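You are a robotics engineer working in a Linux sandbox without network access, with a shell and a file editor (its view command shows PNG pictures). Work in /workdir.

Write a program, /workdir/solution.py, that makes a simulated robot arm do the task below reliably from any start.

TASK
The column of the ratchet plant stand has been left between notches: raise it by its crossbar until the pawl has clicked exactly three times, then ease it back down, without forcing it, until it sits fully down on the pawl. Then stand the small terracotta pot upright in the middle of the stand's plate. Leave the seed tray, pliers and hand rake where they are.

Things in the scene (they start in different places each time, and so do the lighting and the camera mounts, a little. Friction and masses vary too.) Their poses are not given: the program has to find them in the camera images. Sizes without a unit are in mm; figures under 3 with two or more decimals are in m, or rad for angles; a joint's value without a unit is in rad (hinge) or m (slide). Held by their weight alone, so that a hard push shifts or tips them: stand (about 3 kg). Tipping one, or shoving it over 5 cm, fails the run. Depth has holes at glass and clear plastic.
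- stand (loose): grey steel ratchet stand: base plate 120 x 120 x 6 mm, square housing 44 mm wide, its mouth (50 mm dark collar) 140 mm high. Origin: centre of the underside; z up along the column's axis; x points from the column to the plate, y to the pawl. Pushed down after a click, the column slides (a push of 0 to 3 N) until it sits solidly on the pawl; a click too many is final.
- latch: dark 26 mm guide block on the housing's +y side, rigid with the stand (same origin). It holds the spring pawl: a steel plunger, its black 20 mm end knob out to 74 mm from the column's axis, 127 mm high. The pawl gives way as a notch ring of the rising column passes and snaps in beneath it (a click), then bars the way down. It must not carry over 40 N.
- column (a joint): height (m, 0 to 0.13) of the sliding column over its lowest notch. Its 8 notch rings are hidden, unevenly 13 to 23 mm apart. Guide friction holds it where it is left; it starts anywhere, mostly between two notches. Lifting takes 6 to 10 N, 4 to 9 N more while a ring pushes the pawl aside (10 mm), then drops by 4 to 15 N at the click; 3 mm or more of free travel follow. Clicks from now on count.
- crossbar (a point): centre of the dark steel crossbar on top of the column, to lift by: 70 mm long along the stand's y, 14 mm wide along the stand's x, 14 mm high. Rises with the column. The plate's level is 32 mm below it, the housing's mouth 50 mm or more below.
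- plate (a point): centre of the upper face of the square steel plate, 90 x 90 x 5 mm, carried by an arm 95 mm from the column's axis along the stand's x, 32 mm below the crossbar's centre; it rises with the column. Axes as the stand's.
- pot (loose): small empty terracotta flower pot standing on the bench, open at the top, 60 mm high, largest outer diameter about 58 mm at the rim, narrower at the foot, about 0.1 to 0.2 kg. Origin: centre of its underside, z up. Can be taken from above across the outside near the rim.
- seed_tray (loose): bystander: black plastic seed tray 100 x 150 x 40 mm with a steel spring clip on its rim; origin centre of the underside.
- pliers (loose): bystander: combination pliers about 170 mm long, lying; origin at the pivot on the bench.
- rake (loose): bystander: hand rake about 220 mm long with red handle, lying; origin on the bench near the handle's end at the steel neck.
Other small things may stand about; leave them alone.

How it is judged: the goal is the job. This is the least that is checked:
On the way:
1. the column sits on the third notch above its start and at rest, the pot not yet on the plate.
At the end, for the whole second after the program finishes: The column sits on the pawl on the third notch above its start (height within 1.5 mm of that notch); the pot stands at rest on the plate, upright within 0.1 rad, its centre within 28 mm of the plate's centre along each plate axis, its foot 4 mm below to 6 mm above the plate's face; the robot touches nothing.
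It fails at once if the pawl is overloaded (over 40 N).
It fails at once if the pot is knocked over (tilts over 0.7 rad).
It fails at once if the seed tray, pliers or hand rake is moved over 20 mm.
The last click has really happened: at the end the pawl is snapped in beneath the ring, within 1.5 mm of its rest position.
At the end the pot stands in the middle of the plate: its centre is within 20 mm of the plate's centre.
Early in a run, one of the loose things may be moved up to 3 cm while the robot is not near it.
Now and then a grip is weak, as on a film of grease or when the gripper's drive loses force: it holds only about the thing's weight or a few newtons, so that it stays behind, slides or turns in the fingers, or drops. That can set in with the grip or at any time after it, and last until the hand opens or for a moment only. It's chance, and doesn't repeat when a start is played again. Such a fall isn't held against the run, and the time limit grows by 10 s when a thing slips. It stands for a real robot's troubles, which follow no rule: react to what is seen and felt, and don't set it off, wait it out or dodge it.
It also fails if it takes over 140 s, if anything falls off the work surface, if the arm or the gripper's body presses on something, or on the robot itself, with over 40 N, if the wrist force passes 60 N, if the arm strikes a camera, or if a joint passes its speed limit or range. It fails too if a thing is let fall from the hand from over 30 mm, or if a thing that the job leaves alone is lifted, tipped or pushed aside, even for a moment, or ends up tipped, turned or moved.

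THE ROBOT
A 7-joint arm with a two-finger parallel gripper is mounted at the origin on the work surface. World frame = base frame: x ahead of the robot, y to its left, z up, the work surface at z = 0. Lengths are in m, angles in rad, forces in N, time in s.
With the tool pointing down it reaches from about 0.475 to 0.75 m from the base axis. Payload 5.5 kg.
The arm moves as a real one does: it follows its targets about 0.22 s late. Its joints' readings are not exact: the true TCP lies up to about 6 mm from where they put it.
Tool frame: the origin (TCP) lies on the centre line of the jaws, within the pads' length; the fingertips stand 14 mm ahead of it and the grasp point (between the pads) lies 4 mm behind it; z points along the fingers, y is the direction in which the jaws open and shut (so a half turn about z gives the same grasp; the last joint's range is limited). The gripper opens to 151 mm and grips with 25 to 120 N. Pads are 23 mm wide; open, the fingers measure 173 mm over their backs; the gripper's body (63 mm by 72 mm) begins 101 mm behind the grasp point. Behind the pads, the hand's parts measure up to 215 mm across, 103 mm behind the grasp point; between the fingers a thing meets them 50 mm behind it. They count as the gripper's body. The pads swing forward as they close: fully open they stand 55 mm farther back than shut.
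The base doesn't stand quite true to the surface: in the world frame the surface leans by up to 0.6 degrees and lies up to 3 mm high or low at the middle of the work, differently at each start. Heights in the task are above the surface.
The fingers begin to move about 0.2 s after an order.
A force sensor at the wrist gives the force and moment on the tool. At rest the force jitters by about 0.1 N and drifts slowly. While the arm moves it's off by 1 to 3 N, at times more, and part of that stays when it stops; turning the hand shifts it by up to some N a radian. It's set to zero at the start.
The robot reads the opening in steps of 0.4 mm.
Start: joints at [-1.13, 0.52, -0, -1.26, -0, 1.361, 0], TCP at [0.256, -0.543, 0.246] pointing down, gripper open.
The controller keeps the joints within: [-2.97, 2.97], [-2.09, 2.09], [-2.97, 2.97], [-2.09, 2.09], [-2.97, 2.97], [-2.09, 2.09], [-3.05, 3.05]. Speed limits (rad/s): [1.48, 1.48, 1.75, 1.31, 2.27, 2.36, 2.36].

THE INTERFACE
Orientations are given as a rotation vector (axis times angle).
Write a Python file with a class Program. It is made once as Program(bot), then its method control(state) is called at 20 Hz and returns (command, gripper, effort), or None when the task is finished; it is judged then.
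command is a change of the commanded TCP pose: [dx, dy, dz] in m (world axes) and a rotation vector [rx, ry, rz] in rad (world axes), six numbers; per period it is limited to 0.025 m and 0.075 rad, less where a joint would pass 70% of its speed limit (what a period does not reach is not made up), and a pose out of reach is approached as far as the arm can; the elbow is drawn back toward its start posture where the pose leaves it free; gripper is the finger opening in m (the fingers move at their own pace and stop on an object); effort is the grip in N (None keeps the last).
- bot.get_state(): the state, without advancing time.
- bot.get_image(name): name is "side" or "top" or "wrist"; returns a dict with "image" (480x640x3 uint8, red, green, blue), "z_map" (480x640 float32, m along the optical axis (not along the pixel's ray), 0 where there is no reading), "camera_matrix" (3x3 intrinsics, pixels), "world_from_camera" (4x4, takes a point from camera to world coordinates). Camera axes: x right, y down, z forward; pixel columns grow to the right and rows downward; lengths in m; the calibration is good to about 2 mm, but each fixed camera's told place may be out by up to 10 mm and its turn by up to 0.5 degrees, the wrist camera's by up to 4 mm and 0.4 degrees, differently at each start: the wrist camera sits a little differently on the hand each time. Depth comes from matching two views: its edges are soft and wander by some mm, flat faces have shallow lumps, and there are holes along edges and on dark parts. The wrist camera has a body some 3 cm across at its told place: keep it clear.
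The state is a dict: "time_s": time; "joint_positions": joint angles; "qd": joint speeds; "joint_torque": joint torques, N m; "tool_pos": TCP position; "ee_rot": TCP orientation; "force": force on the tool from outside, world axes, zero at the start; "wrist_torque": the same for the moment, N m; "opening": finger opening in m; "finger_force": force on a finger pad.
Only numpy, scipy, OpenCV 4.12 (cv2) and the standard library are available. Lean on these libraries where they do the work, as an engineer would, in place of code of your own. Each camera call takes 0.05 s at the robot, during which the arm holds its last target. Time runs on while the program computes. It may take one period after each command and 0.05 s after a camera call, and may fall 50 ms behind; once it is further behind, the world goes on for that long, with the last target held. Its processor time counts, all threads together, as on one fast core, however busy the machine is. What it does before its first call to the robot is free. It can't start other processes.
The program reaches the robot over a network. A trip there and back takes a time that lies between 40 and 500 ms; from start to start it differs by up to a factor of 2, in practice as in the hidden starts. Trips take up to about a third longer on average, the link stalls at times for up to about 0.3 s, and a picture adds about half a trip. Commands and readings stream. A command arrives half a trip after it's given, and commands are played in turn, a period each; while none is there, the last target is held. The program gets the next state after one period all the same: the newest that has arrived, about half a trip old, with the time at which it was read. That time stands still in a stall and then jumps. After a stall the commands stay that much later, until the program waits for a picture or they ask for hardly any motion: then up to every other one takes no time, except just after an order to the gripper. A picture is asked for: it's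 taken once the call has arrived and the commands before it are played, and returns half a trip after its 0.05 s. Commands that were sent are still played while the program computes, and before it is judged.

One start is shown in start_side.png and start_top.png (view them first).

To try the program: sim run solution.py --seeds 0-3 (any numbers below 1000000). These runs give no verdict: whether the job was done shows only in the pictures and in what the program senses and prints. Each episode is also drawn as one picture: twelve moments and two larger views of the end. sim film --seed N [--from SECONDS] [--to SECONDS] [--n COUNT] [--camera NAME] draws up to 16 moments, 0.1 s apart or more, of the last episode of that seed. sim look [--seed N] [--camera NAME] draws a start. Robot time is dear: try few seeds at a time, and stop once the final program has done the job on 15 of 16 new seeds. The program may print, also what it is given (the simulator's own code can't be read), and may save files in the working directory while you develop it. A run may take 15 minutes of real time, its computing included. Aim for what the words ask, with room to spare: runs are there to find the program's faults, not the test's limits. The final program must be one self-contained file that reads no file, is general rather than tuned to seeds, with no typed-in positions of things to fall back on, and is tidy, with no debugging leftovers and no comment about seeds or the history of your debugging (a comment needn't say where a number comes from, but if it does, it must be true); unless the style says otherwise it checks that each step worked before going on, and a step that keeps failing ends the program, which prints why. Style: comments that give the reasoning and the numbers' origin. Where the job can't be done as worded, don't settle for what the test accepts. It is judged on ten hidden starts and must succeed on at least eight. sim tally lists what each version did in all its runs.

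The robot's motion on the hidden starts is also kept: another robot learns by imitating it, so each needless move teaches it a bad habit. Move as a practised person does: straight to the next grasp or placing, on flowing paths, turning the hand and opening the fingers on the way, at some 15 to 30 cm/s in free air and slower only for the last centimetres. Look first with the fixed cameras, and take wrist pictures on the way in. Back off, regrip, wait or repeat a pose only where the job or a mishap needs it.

View /workdir/start_side.png

View /workdir/start_top.png

```bash
cd /workdir; ls -la; sim --help; sim run --help; sim film --help; sim look --help; nproc; python3 -c "import matplotlib; print(matplotlib.__version__)"; python3 -V
```

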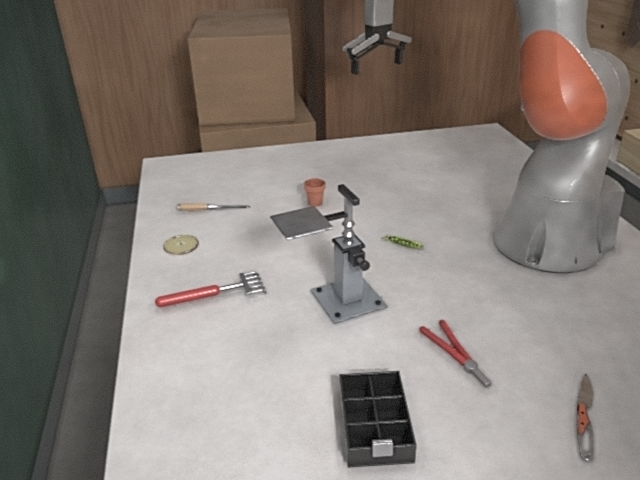

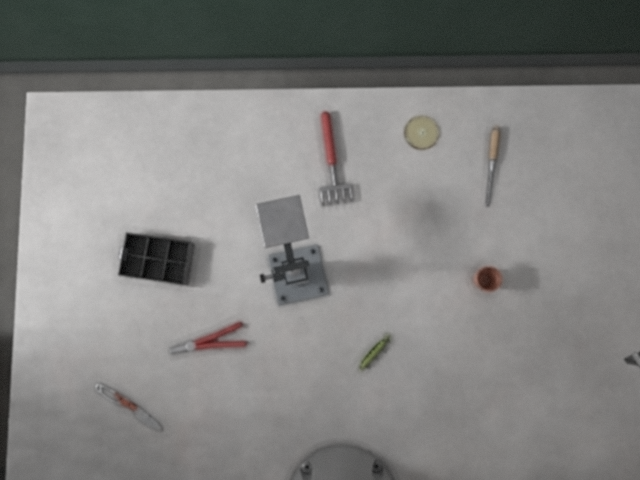

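```text
total 732
drwxr-xr-x  3 agent agent   4096 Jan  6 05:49 .
drwxr-xr-x 23 root  root    4096 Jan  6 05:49 ..
drwxr-xr-x  2 agent agent   4096 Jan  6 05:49 pics
-rw-r--r--  1 agent agent 404194 Jan  1  1970 start_side.png
-rw-r--r--  1 agent agent 329240 Jan  1  1970 start_top.png
usage: sim [-h] {run,look,film,tally} ...

positional arguments:
  {run,look,film,tally}

options:
  -h, --help            show this help message and exit
usage: sim run [-h] [--seeds SEEDS] [--film] program

positional arguments:
  program

options:
  -h, --help     show this help message and exit
  --seeds SEEDS
  --film
usage: sim film [-h] [--seed SEED] [--from START] [--to STOP] [--n N]
                [--camera CAMERA]

options:
  -h, --help       show this help message and exit
  --seed SEED
  --from START
  --to STOP
  --n N
  --camera CAMERA
usage: sim look [-h] [--seed SEED] [--camera CAMERA]

options:
  -h, --help       show this help message and exit
  --seed SEED
  --camera CAMERA
4
Python 3.13.15
Traceback (most recent call last):
  File "<string>", line 1, in <module>
    import matplotlib; print(matplotlib.__version__)
    ^^^^^^^^^^^^^^^^^
ModuleNotFoundError: No module named 'matplotlib'
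```

```bash
cd /workdir; for s in 1 2 3 4 5 6; do sim look --seed $s; done; sim look --seed 1 --camera wrist; ls pics; sim tally
```

```text
picture: /workdir/pics/look_1.png
picture: /workdir/pics/look_2.png
picture: /workdir/pics/look_3.png
picture: /workdir/pics/look_4.png
picture: /workdir/pics/look_5.png
picture: /workdir/pics/look_6.png
picture: /workdir/pics/look_7.png
look_1.png
look_2.png
look_3.png
look_4.png
look_5.png
look_6.png
look_7.png
no runs yet
```

```bash
cd /workdir; python3 -c "
import cv2,numpy as np
im=[cv2.imread(f'pics/look_{i}.png') for i in range(1,8)]
print([i.shape for i in im])
cv2.imwrite('m.png',np.vstack([np.hstack(im[i:i+2]) for i in (0,2,4)]))"
```

View /workdir/m.png

View /workdir/pics/look_7.png

```text
[(480, 640, 3), (480, 640, 3), (480, 640, 3), (480, 640, 3), (480, 640, 3), (480, 640, 3), (480, 640, 3)]
```

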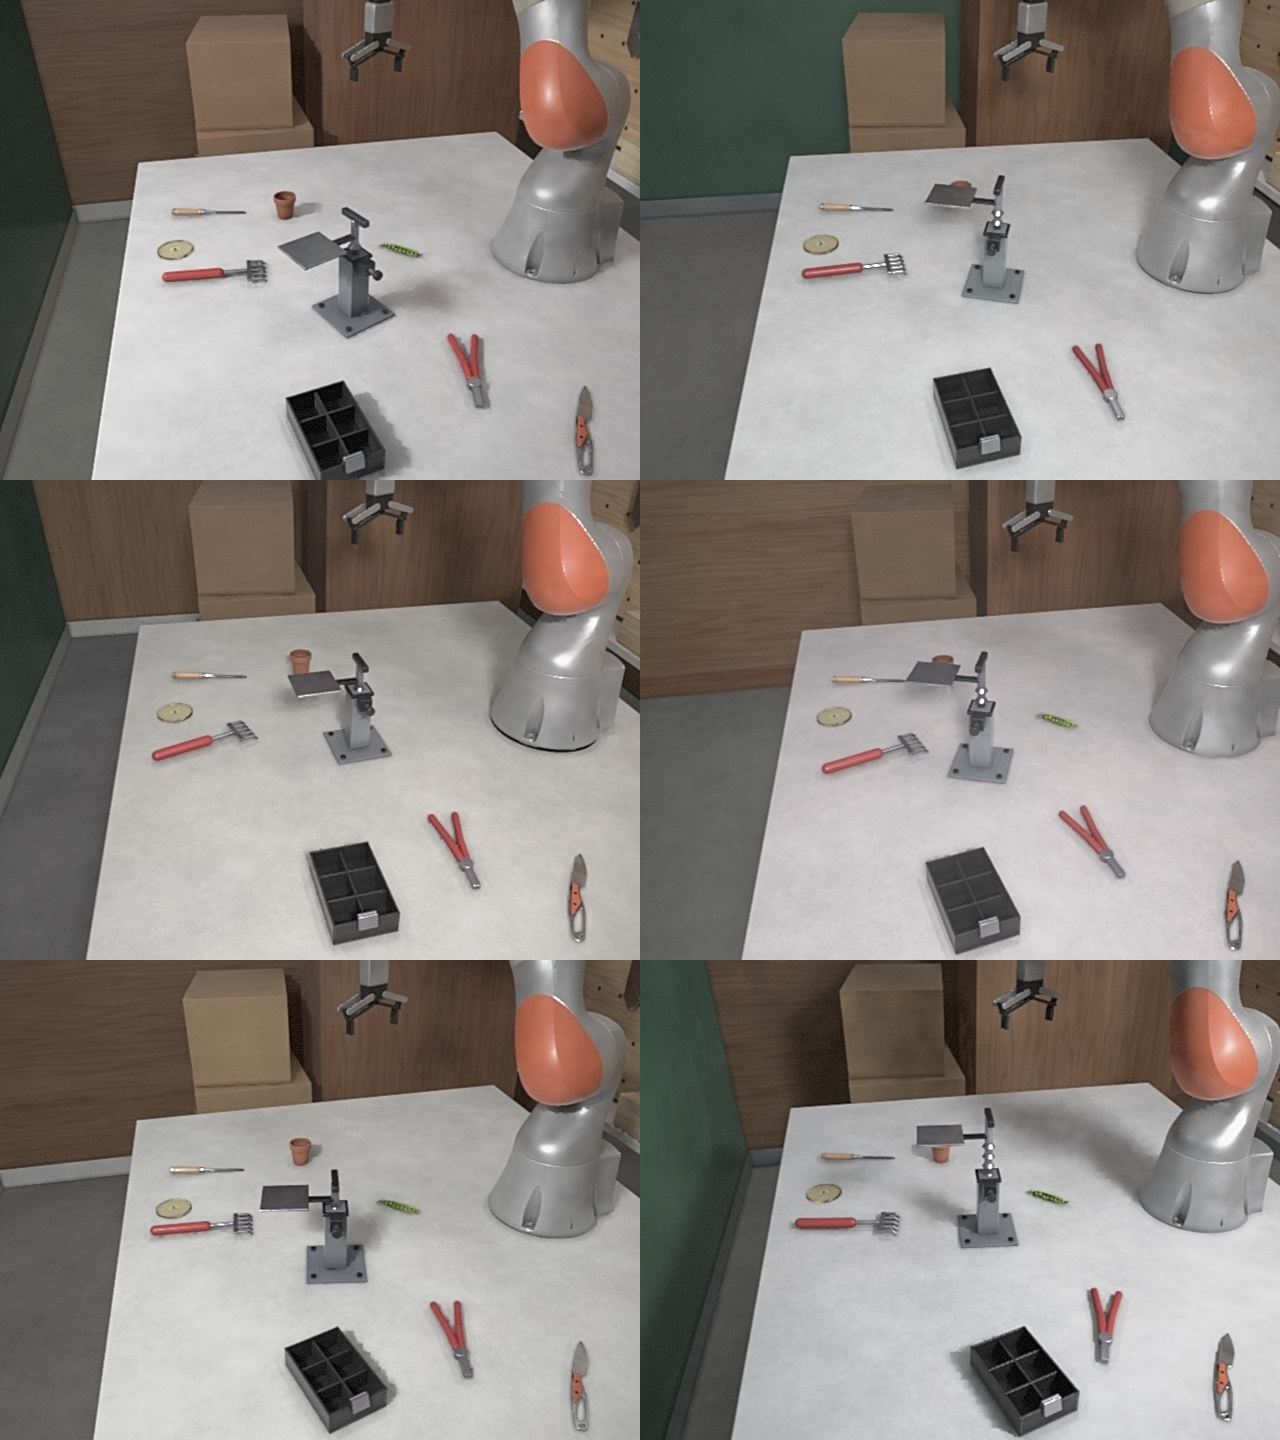

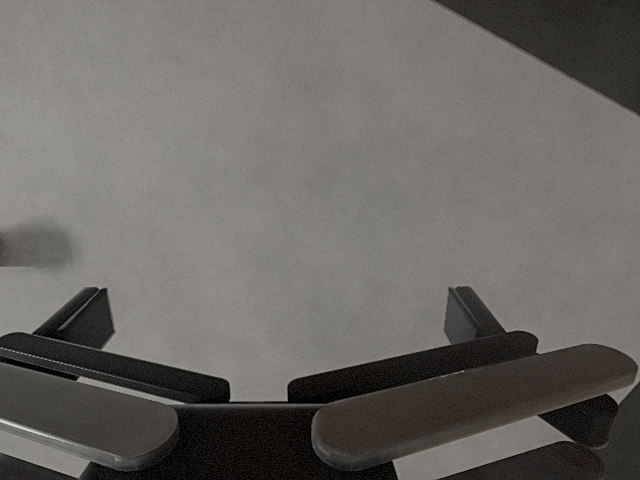

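```bash
cd /workdir; mkdir -p d; cat > cap.py <<'E'
import numpy as np, pickle, os, time
class Program:
    def __init__(s,bot):
        s.bot=bot
        d={'s0':bot.get_state()}
        for n in ('top','side','wrist'):
            d[n]=bot.get_image(n); print(n,bot.get_state()['time_s'], list(d[n].keys()))
        d['s1']=bot.get_state()
        f='d/cap_%d.pkl'%(int(abs(d['top']['world_from_camera'][0,3])*1e6))
        pickle.dump(d,open(f,'wb')); print(f)
        np.set_printoptions(precision=4,suppress=True)
        print(d['s1'])
        for n in ('top','side','wrist'): print(d[n]['world_from_camera'],d[n]['camera_matrix'])
    def control(s,st): return None
E
time sim run cap.py --seeds 1-6; ls d
```

```text
seed 1: ran (3.27 s)
  peaks (forces smoothed over 0.04 s; joint_speed as a share of its limit): {'wrist_N': 0.03, 'joint_speed': 0.0}
  printed:
    top 0.4167 ['image', 'z_map', 'camera_matrix', 'world_from_camera']
    side 1.1 ['image', 'z_map', 'camera_matrix', 'world_from_camera']
    wrist 1.7417 ['image', 'z_map', 'camera_matrix', 'world_from_camera']
    d/cap_416305.pkl
    {'time_s': 1.7417, 'joint_positions': array([-1.13  ,  0.5202,  0.    , -1.2602,  0.    ,  1.3612, -0.    ]), 'qd': array([-0.    ,  0.    , -0.0002,  0.    , -0.0007,  0.0003,  0.    ]), 'joint_torque': array([  0.4516, -57.8149,  -0.1151,  27.2742,  -0.6851,   0.0305,
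            -0.033 ]), 'tool_pos': array([ 0.256 , -0.5427,  0.246 ]), 'ee_rot': array([-2.6534,  1.6821,  0.    ]), 'force': array([-0.0445, -0.0617,  0.0261]), 'wrist_torque': array([-0.0035, -0.003 , -0.0095]), 'finger_force': 0.0, 'opening': 0.1508}
    [[ 0.0146 -0.9942  0.1063  0.4163]
     [-0.9996 -0.017  -0.0218  0.0579]
     [ 0.0235 -0.106  -0.9941  1.2601]
     [ 0.      0.      0.      1.    ]] [[561.0193   0.     324.1862]
     [  0.     561.0193 243.8699]
     [  0.       0.       1.    ]]
    [[-0.9769  0.1024 -0.1878  0.739 ]
     [ 0.2138  0.4966 -0.8412  1.0024]
     [ 0.0071 -0.8619 -0.507   0.723 ]
     [ 0.      0.      0.      1.    ]] [[583.0035   0.     326.3248]
     [  0.     583.0035 233.4885]
     [  0.       0.       1.    ]]
    [[-0.9041 -0.4014 -0.1464  0.2846]
     [-0.4272  0.8494  0.3098 -0.6326]
     [-0.      0.3426 -0.9395  0.455 ]
     [ 0.      0.      0.      1.    ]] [[418.6424   0.     314.0002]
     [  0.     418.6424 239.3018]
     [  0.       0.       1.    ]]
seed 2: ran (3.2 s)
  peaks (forces smoothed over 0.04 s; joint_speed as a share of its limit): {'wrist_N': 0.03, 'joint_speed': 0.0}
  printed:
    top 0.425 ['image', 'z_map', 'camera_matrix', 'world_from_camera']
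    side 1.075 ['image', 'z_map', 'camera_matrix', 'world_from_camera']
    wrist 1.7083 ['image', 'z_map', 'camera_matrix', 'world_from_camera']
    d/cap_404972.pkl
    {'time_s': 1.7083, 'joint_positions': array([-1.13  ,  0.5202,  0.    , -1.2602,  0.    ,  1.3612, -0.    ]), 'qd': array([-0.    ,  0.0003,  0.0001, -0.0003,  0.0001,  0.0001,  0.0003]), 'joint_torque': array([ -0.2878, -57.6803,  -0.4249,  27.2838,  -0.7432,   0.0161,
            -0.0298]), 'tool_pos': array([ 0.256 , -0.5427,  0.246 ]), 'ee_rot': array([-2.6534,  1.682 ,  0.    ]), 'force': array([-0.1248, -0.0285,  0.0274]), 'wrist_torque': array([-0.0032,  0.0035,  0.0267]), 'finger_force': 0.0, 'opening': 0.1508}
    [[ 0.0018 -0.9938  0.1113  0.405 ]
     [-0.9992  0.0025  0.0386  0.0178]
     [-0.0387 -0.1113 -0.993   1.2639]
     [ 0.      0.      0.      1.    ]] [[561.0193   0.     324.1862]
     [  0.     561.0193 243.8699]
     [  0.       0.       1.    ]]
    [[-0.9844  0.0806 -0.1564  0.7178]
     [ 0.1754  0.5155 -0.8388  1.0103]
     [ 0.013  -0.8531 -0.5216  0.7406]
     [ 0.      0.      0.      1.    ]] [[583.0035   0.     326.3248]
     [  0.     583.0035 233.4885]
     [  0.       0.       1.    ]]
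    [[-0.9041 -0.4014 -0.1464  0.2846]
     [-0.4272  0.8494  0.3098 -0.6325]
     [-0.      0.3426 -0.9395  0.455 ]
     [ 0.      0.      0.      1.    ]] [[418.6424   0.     314.0002]
     [  0.     418.6424 239.3018]
     [  0.       0.       1.    ]]
seed 3: ran (2.58 s)
  peaks (forces smoothed over 0.04 s; joint_speed as a share of its limit): {'wrist_N': 0.03, 'joint_speed': 0.0}
  printed:
    top 0.2833 ['image', 'z_map', 'camera_matrix', 'world_from_camera']
    side 0.7167 ['image', 'z_map', 'camera_matrix', 'world_from_camera']
    wrist 1.15 ['image', 'z_map', 'camera_matrix', 'world_from_camera']
    d/cap_422787.pkl
    {'time_s': 1.15, 'joint_positions': array([-1.13  ,  0.5202, -0.    , -1.2602,  0.    ,  1.3612, -0.    ]), 'qd': array([-0.    , -0.0001,  0.0004,  0.0009,  0.0003,  0.0015, -0.    ]), 'joint_torque': array([ -0.6045, -58.0226,  -0.6431,  27.2361,  -0.7225,   0.0607,
             0.0189]), 'tool_pos': array([ 0.256 , -0.5427,  0.246 ]), 'ee_rot': array([-2.6533,  1.6821,  0.    ]), 'force': array([-0.1111,  0.0617, -0.0463]), 'wrist_torque': array([-0.0057, -0.018 , -0.0006]), 'finger_force': 0.0, 'opening': 0.1508}
    [[ 0.0151 -0.9967  0.0801  0.4228]
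     [-0.9999 -0.0146  0.0067  0.0196]
     [-0.0055 -0.0802 -0.9968  1.2935]
     [ 0.      0.      0.      1.    ]] [[561.0193   0.     324.1862]
     [  0.     561.0193 243.8699]
     [  0.       0.       1.    ]]
    [[-0.9787  0.1091 -0.1738  0.7265]
     [ 0.2052  0.5146 -0.8325  1.0173]
     [-0.0014 -0.8505 -0.526   0.7261]
     [ 0.      0.      0.      1.    ]] [[583.0035   0.     326.3248]
     [  0.     583.0035 233.4885]
     [  0.       0.       1.    ]]
    [[-0.9041 -0.4014 -0.1464  0.2846]
     [-0.4272  0.8494  0.3098 -0.6326]
     [-0.      0.3426 -0.9395  0.455 ]
     [ 0.      0.      0.      1.    ]] [[418.6424   0.     314.0002]
     [  0.     418.6424 239.3018]
     [  0.       0.       1.    ]]
seed 4: ran (2.55 s)
  peaks (forces smoothed over 0.04 s; joint_speed as a share of its limit): {'wrist_N': 0.02, 'joint_speed': 0.0}
  printed:
    top 0.3 ['image', 'z_map', 'camera_matrix', 'world_from_camera']
    side 0.7 ['image', 'z_map', 'camera_matrix', 'world_from_camera']
    wrist 1.125 ['image', 'z_map', 'camera_matrix', 'world_from_camera']
    d/cap_430926.pkl
    {'time_s': 1.125, 'joint_positions': array([-1.13  ,  0.5202,  0.    , -1.2602, -0.    ,  1.3612,  0.    ]), 'qd': array([ 0.0002, -0.0004,  0.0006,  0.0007,  0.0011,  0.0008,  0.0002]), 'joint_torque': array([  0.3912, -57.8777,  -0.145 ,  27.2938,  -0.6384,   0.0114,
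            -0.0052]), 'tool_pos': array([ 0.256 , -0.5427,  0.246 ]), 'ee_rot': array([ 2.6534, -1.6821,  0.    ]), 'force': array([ 0.0408,  0.0924, -0.0502]), 'wrist_torque': array([0.0053, 0.0002, 0.003 ]), 'finger_force': 0.0, 'opening': 0.1508}
    [[-0.0299 -0.9942  0.1037  0.4309]
     [-0.9996  0.0299 -0.0012  0.0297]
     [-0.0019 -0.1037 -0.9946  1.2849]
     [ 0.      0.      0.      1.    ]] [[561.0193   0.     324.1862]
     [  0.     561.0193 243.8699]
     [  0.       0.       1.    ]]
    [[-0.9867  0.0883 -0.1366  0.7136]
     [ 0.1626  0.5151 -0.8416  1.0134]
     [-0.004  -0.8526 -0.5226  0.7238]
     [ 0.      0.      0.      1.    ]] [[583.0035   0.     326.3248]
     [  0.     583.0035 233.4885]
     [  0.       0.       1.    ]]
    [[-0.9041 -0.4014 -0.1464  0.2846]
     [-0.4272  0.8494  0.3098 -0.6326]
     [-0.      0.3426 -0.9395  0.455 ]
     [ 0.      0.      0.      1.    ]] [[418.6424   0.     314.0002]
     [  0.     418.6424 239.3018]
     [  0.       0.       1.    ]]
seed 5: ran (2.63 s)
  peaks (forces smoothed over 0.04 s; joint_speed as a share of its limit): {'wrist_N': 0.03, 'joint_speed': 0.0}
  printed:
    top 0.3167 ['image', 'z_map', 'camera_matrix', 'world_from_camera']
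    side 0.75 ['image', 'z_map', 'camera_matrix', 'world_from_camera']
    wrist 1.1833 ['image', 'z_map', 'camera_matrix', 'world_from_camera']
    d/cap_412033.pkl
    {'time_s': 1.1833, 'joint_positions': array([-1.13  ,  0.5202, -0.    , -1.2602,  0.    ,  1.3612,  0.    ]), 'qd': array([-0.0004,  0.0003, -0.0003,  0.0002, -0.0004, -0.0008,  0.0004]), 'joint_torque': array([ -0.2236, -57.6409,  -0.4314,  27.3428,  -0.743 ,   0.0285,
            -0.0614]), 'tool_pos': array([ 0.256 , -0.5427,  0.246 ]), 'ee_rot': array([-2.6533,  1.6821,  0.    ]), 'force': array([ 0.027 ,  0.0232, -0.0505]), 'wrist_torque': array([ 0.0073, -0.0109,  0.0075]), 'finger_force': 0.0, 'opening': 0.1508}
    [[-0.0096 -0.9948  0.1014  0.412 ]
     [-1.      0.0098  0.0018  0.0238]
     [-0.0027 -0.1014 -0.9948  1.2891]
     [ 0.      0.      0.      1.    ]] [[561.0193   0.     324.1862]
     [  0.     561.0193 243.8699]
     [  0.       0.       1.    ]]
    [[-0.9769  0.125  -0.1733  0.7208]
     [ 0.2133  0.5194 -0.8275  0.9948]
     [-0.0134 -0.8453 -0.5341  0.7531]
     [ 0.      0.      0.      1.    ]] [[583.0035   0.     326.3248]
     [  0.     583.0035 233.4885]
     [  0.       0.       1.    ]]
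    [[-0.9041 -0.4014 -0.1464  0.2846]
     [-0.4272  0.8494  0.3098 -0.6325]
     [-0.      0.3426 -0.9395  0.455 ]
     [ 0.      0.      0.      1.    ]] [[418.6424   0.     314.0002]
     [  0.     418.6424 239.3018]
     [  0.       0.       1.    ]]
seed 6: ran (3.15 s)
  peaks (forces smoothed over 0.04 s; joint_speed as a share of its limit): {'wrist_N': 0.03, 'joint_speed': 0.0}
  printed:
    top 0.4333 ['image', 'z_map', 'camera_matrix', 'world_from_camera']
    side 0.95 ['image', 'z_map', 'camera_matrix', 'world_from_camera']
    wrist 1.65 ['image', 'z_map', 'camera_matrix', 'world_from_camera']
    d/cap_410821.pkl
    {'time_s': 1.65, 'joint_positions': array([-1.13  ,  0.5202, -0.    , -1.2602, -0.    ,  1.3612,  0.    ]), 'qd': array([ 0.0001, -0.0001, -0.0009, -0.0007,  0.0003,  0.0003,  0.0005]), 'joint_torque': array([  0.3369, -57.729 ,  -0.1559,  27.3325,  -0.6387,   0.0266,
             0.0312]), 'tool_pos': array([ 0.256 , -0.5427,  0.246 ]), 'ee_rot': array([-2.6533,  1.6821,  0.    ]), 'force': array([0.04  , 0.0444, 0.0817]), 'wrist_torque': array([ 0.0063,  0.0021, -0.0127]), 'finger_force': 0.0, 'opening': 0.1508}
    [[ 0.0201 -0.9922  0.1232  0.4108]
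     [-0.9997 -0.0216 -0.0109  0.0386]
     [ 0.0135 -0.123  -0.9923  1.263 ]
     [ 0.      0.      0.      1.    ]] [[561.0193   0.     324.1862]
     [  0.     561.0193 243.8699]
     [  0.       0.       1.    ]]
    [[-0.9824  0.0967 -0.1597  0.7214]
     [ 0.1867  0.5101 -0.8396  1.0312]
     [ 0.0003 -0.8547 -0.5191  0.7215]
     [ 0.      0.      0.      1.    ]] [[583.0035   0.     326.3248]
     [  0.     583.0035 233.4885]
     [  0.       0.       1.    ]]
    [[-0.9041 -0.4014 -0.1464  0.2846]
     [-0.4272  0.8494  0.3098 -0.6326]
     [-0.      0.3426 -0.9395  0.455 ]
     [ 0.      0.      0.      1.    ]] [[418.6424   0.     314.0002]
     [  0.     418.6424 239.3018]
     [  0.       0.       1.    ]]
6 run
cap_404972.pkl
cap_410821.pkl
cap_412033.pkl
cap_416305.pkl
cap_422787.pkl
cap_430926.pkl

real	0m12.331s
user	0m0.028s
sys	0m0.008s
```

```bash
cd /workdir; cd d; mv cap_416305.pkl c1.pkl; mv cap_404972.pkl c2.pkl; mv cap_422787.pkl c3.pkl; mv cap_430926.pkl c4.pkl; mv cap_412033.pkl c5.pkl; mv cap_410821.pkl c6.pkl; cd ..
cat > u.py <<'E'
import numpy as np, cv2, pickle
np.set_printoptions(precision=4,suppress=True,linewidth=150)
def cloud(im):
    z=im['z_map'];K=im['camera_matrix'];T=im['world_from_camera']
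    v,u=np.mgrid[:480,:640]
    P=np.stack([(u-K[0,2])/K[0,0]*z,(v-K[1,2])/K[1,1]*z,z],-1)
    return P@T[:3,:3].T+T[:3,3], z>0
def proj(im,p):
    T=im['world_from_camera'];K=im['camera_matrix']
    q=(np.array(p)-T[:3,3])@T[:3,:3]@K.T
    return q[...,:2]/q[...,2:]
def hmap(im,lo=-.02,hi=.3):
    P,ok=cloud(im)
    c=cv2.applyColorMap(np.clip((P[...,2]-lo)/(hi-lo)*255,0,255).astype('u1'),cv2.COLORMAP_TURBO);c[~ok]=0
    return c
E
python3 -c "
from u import *
rows=[]
for i in (1,2,5,6):
    d=pickle.load(open(f'd/c{i}.pkl','rb'));r=[]
    for n,sl in (('top',np.s_[170:340,230:540]),('side',np.s_[140:310,250:420])):
        r+=[d[n]['image'][...,::-1][sl],hmap(d[n])[sl]]
    rows.append(np.hstack(r))
cv2.imwrite('m.png',cv2.resize(np.vstack(rows),None,fx=2,fy=2,interpolation=0))"
```

View /workdir/m.png

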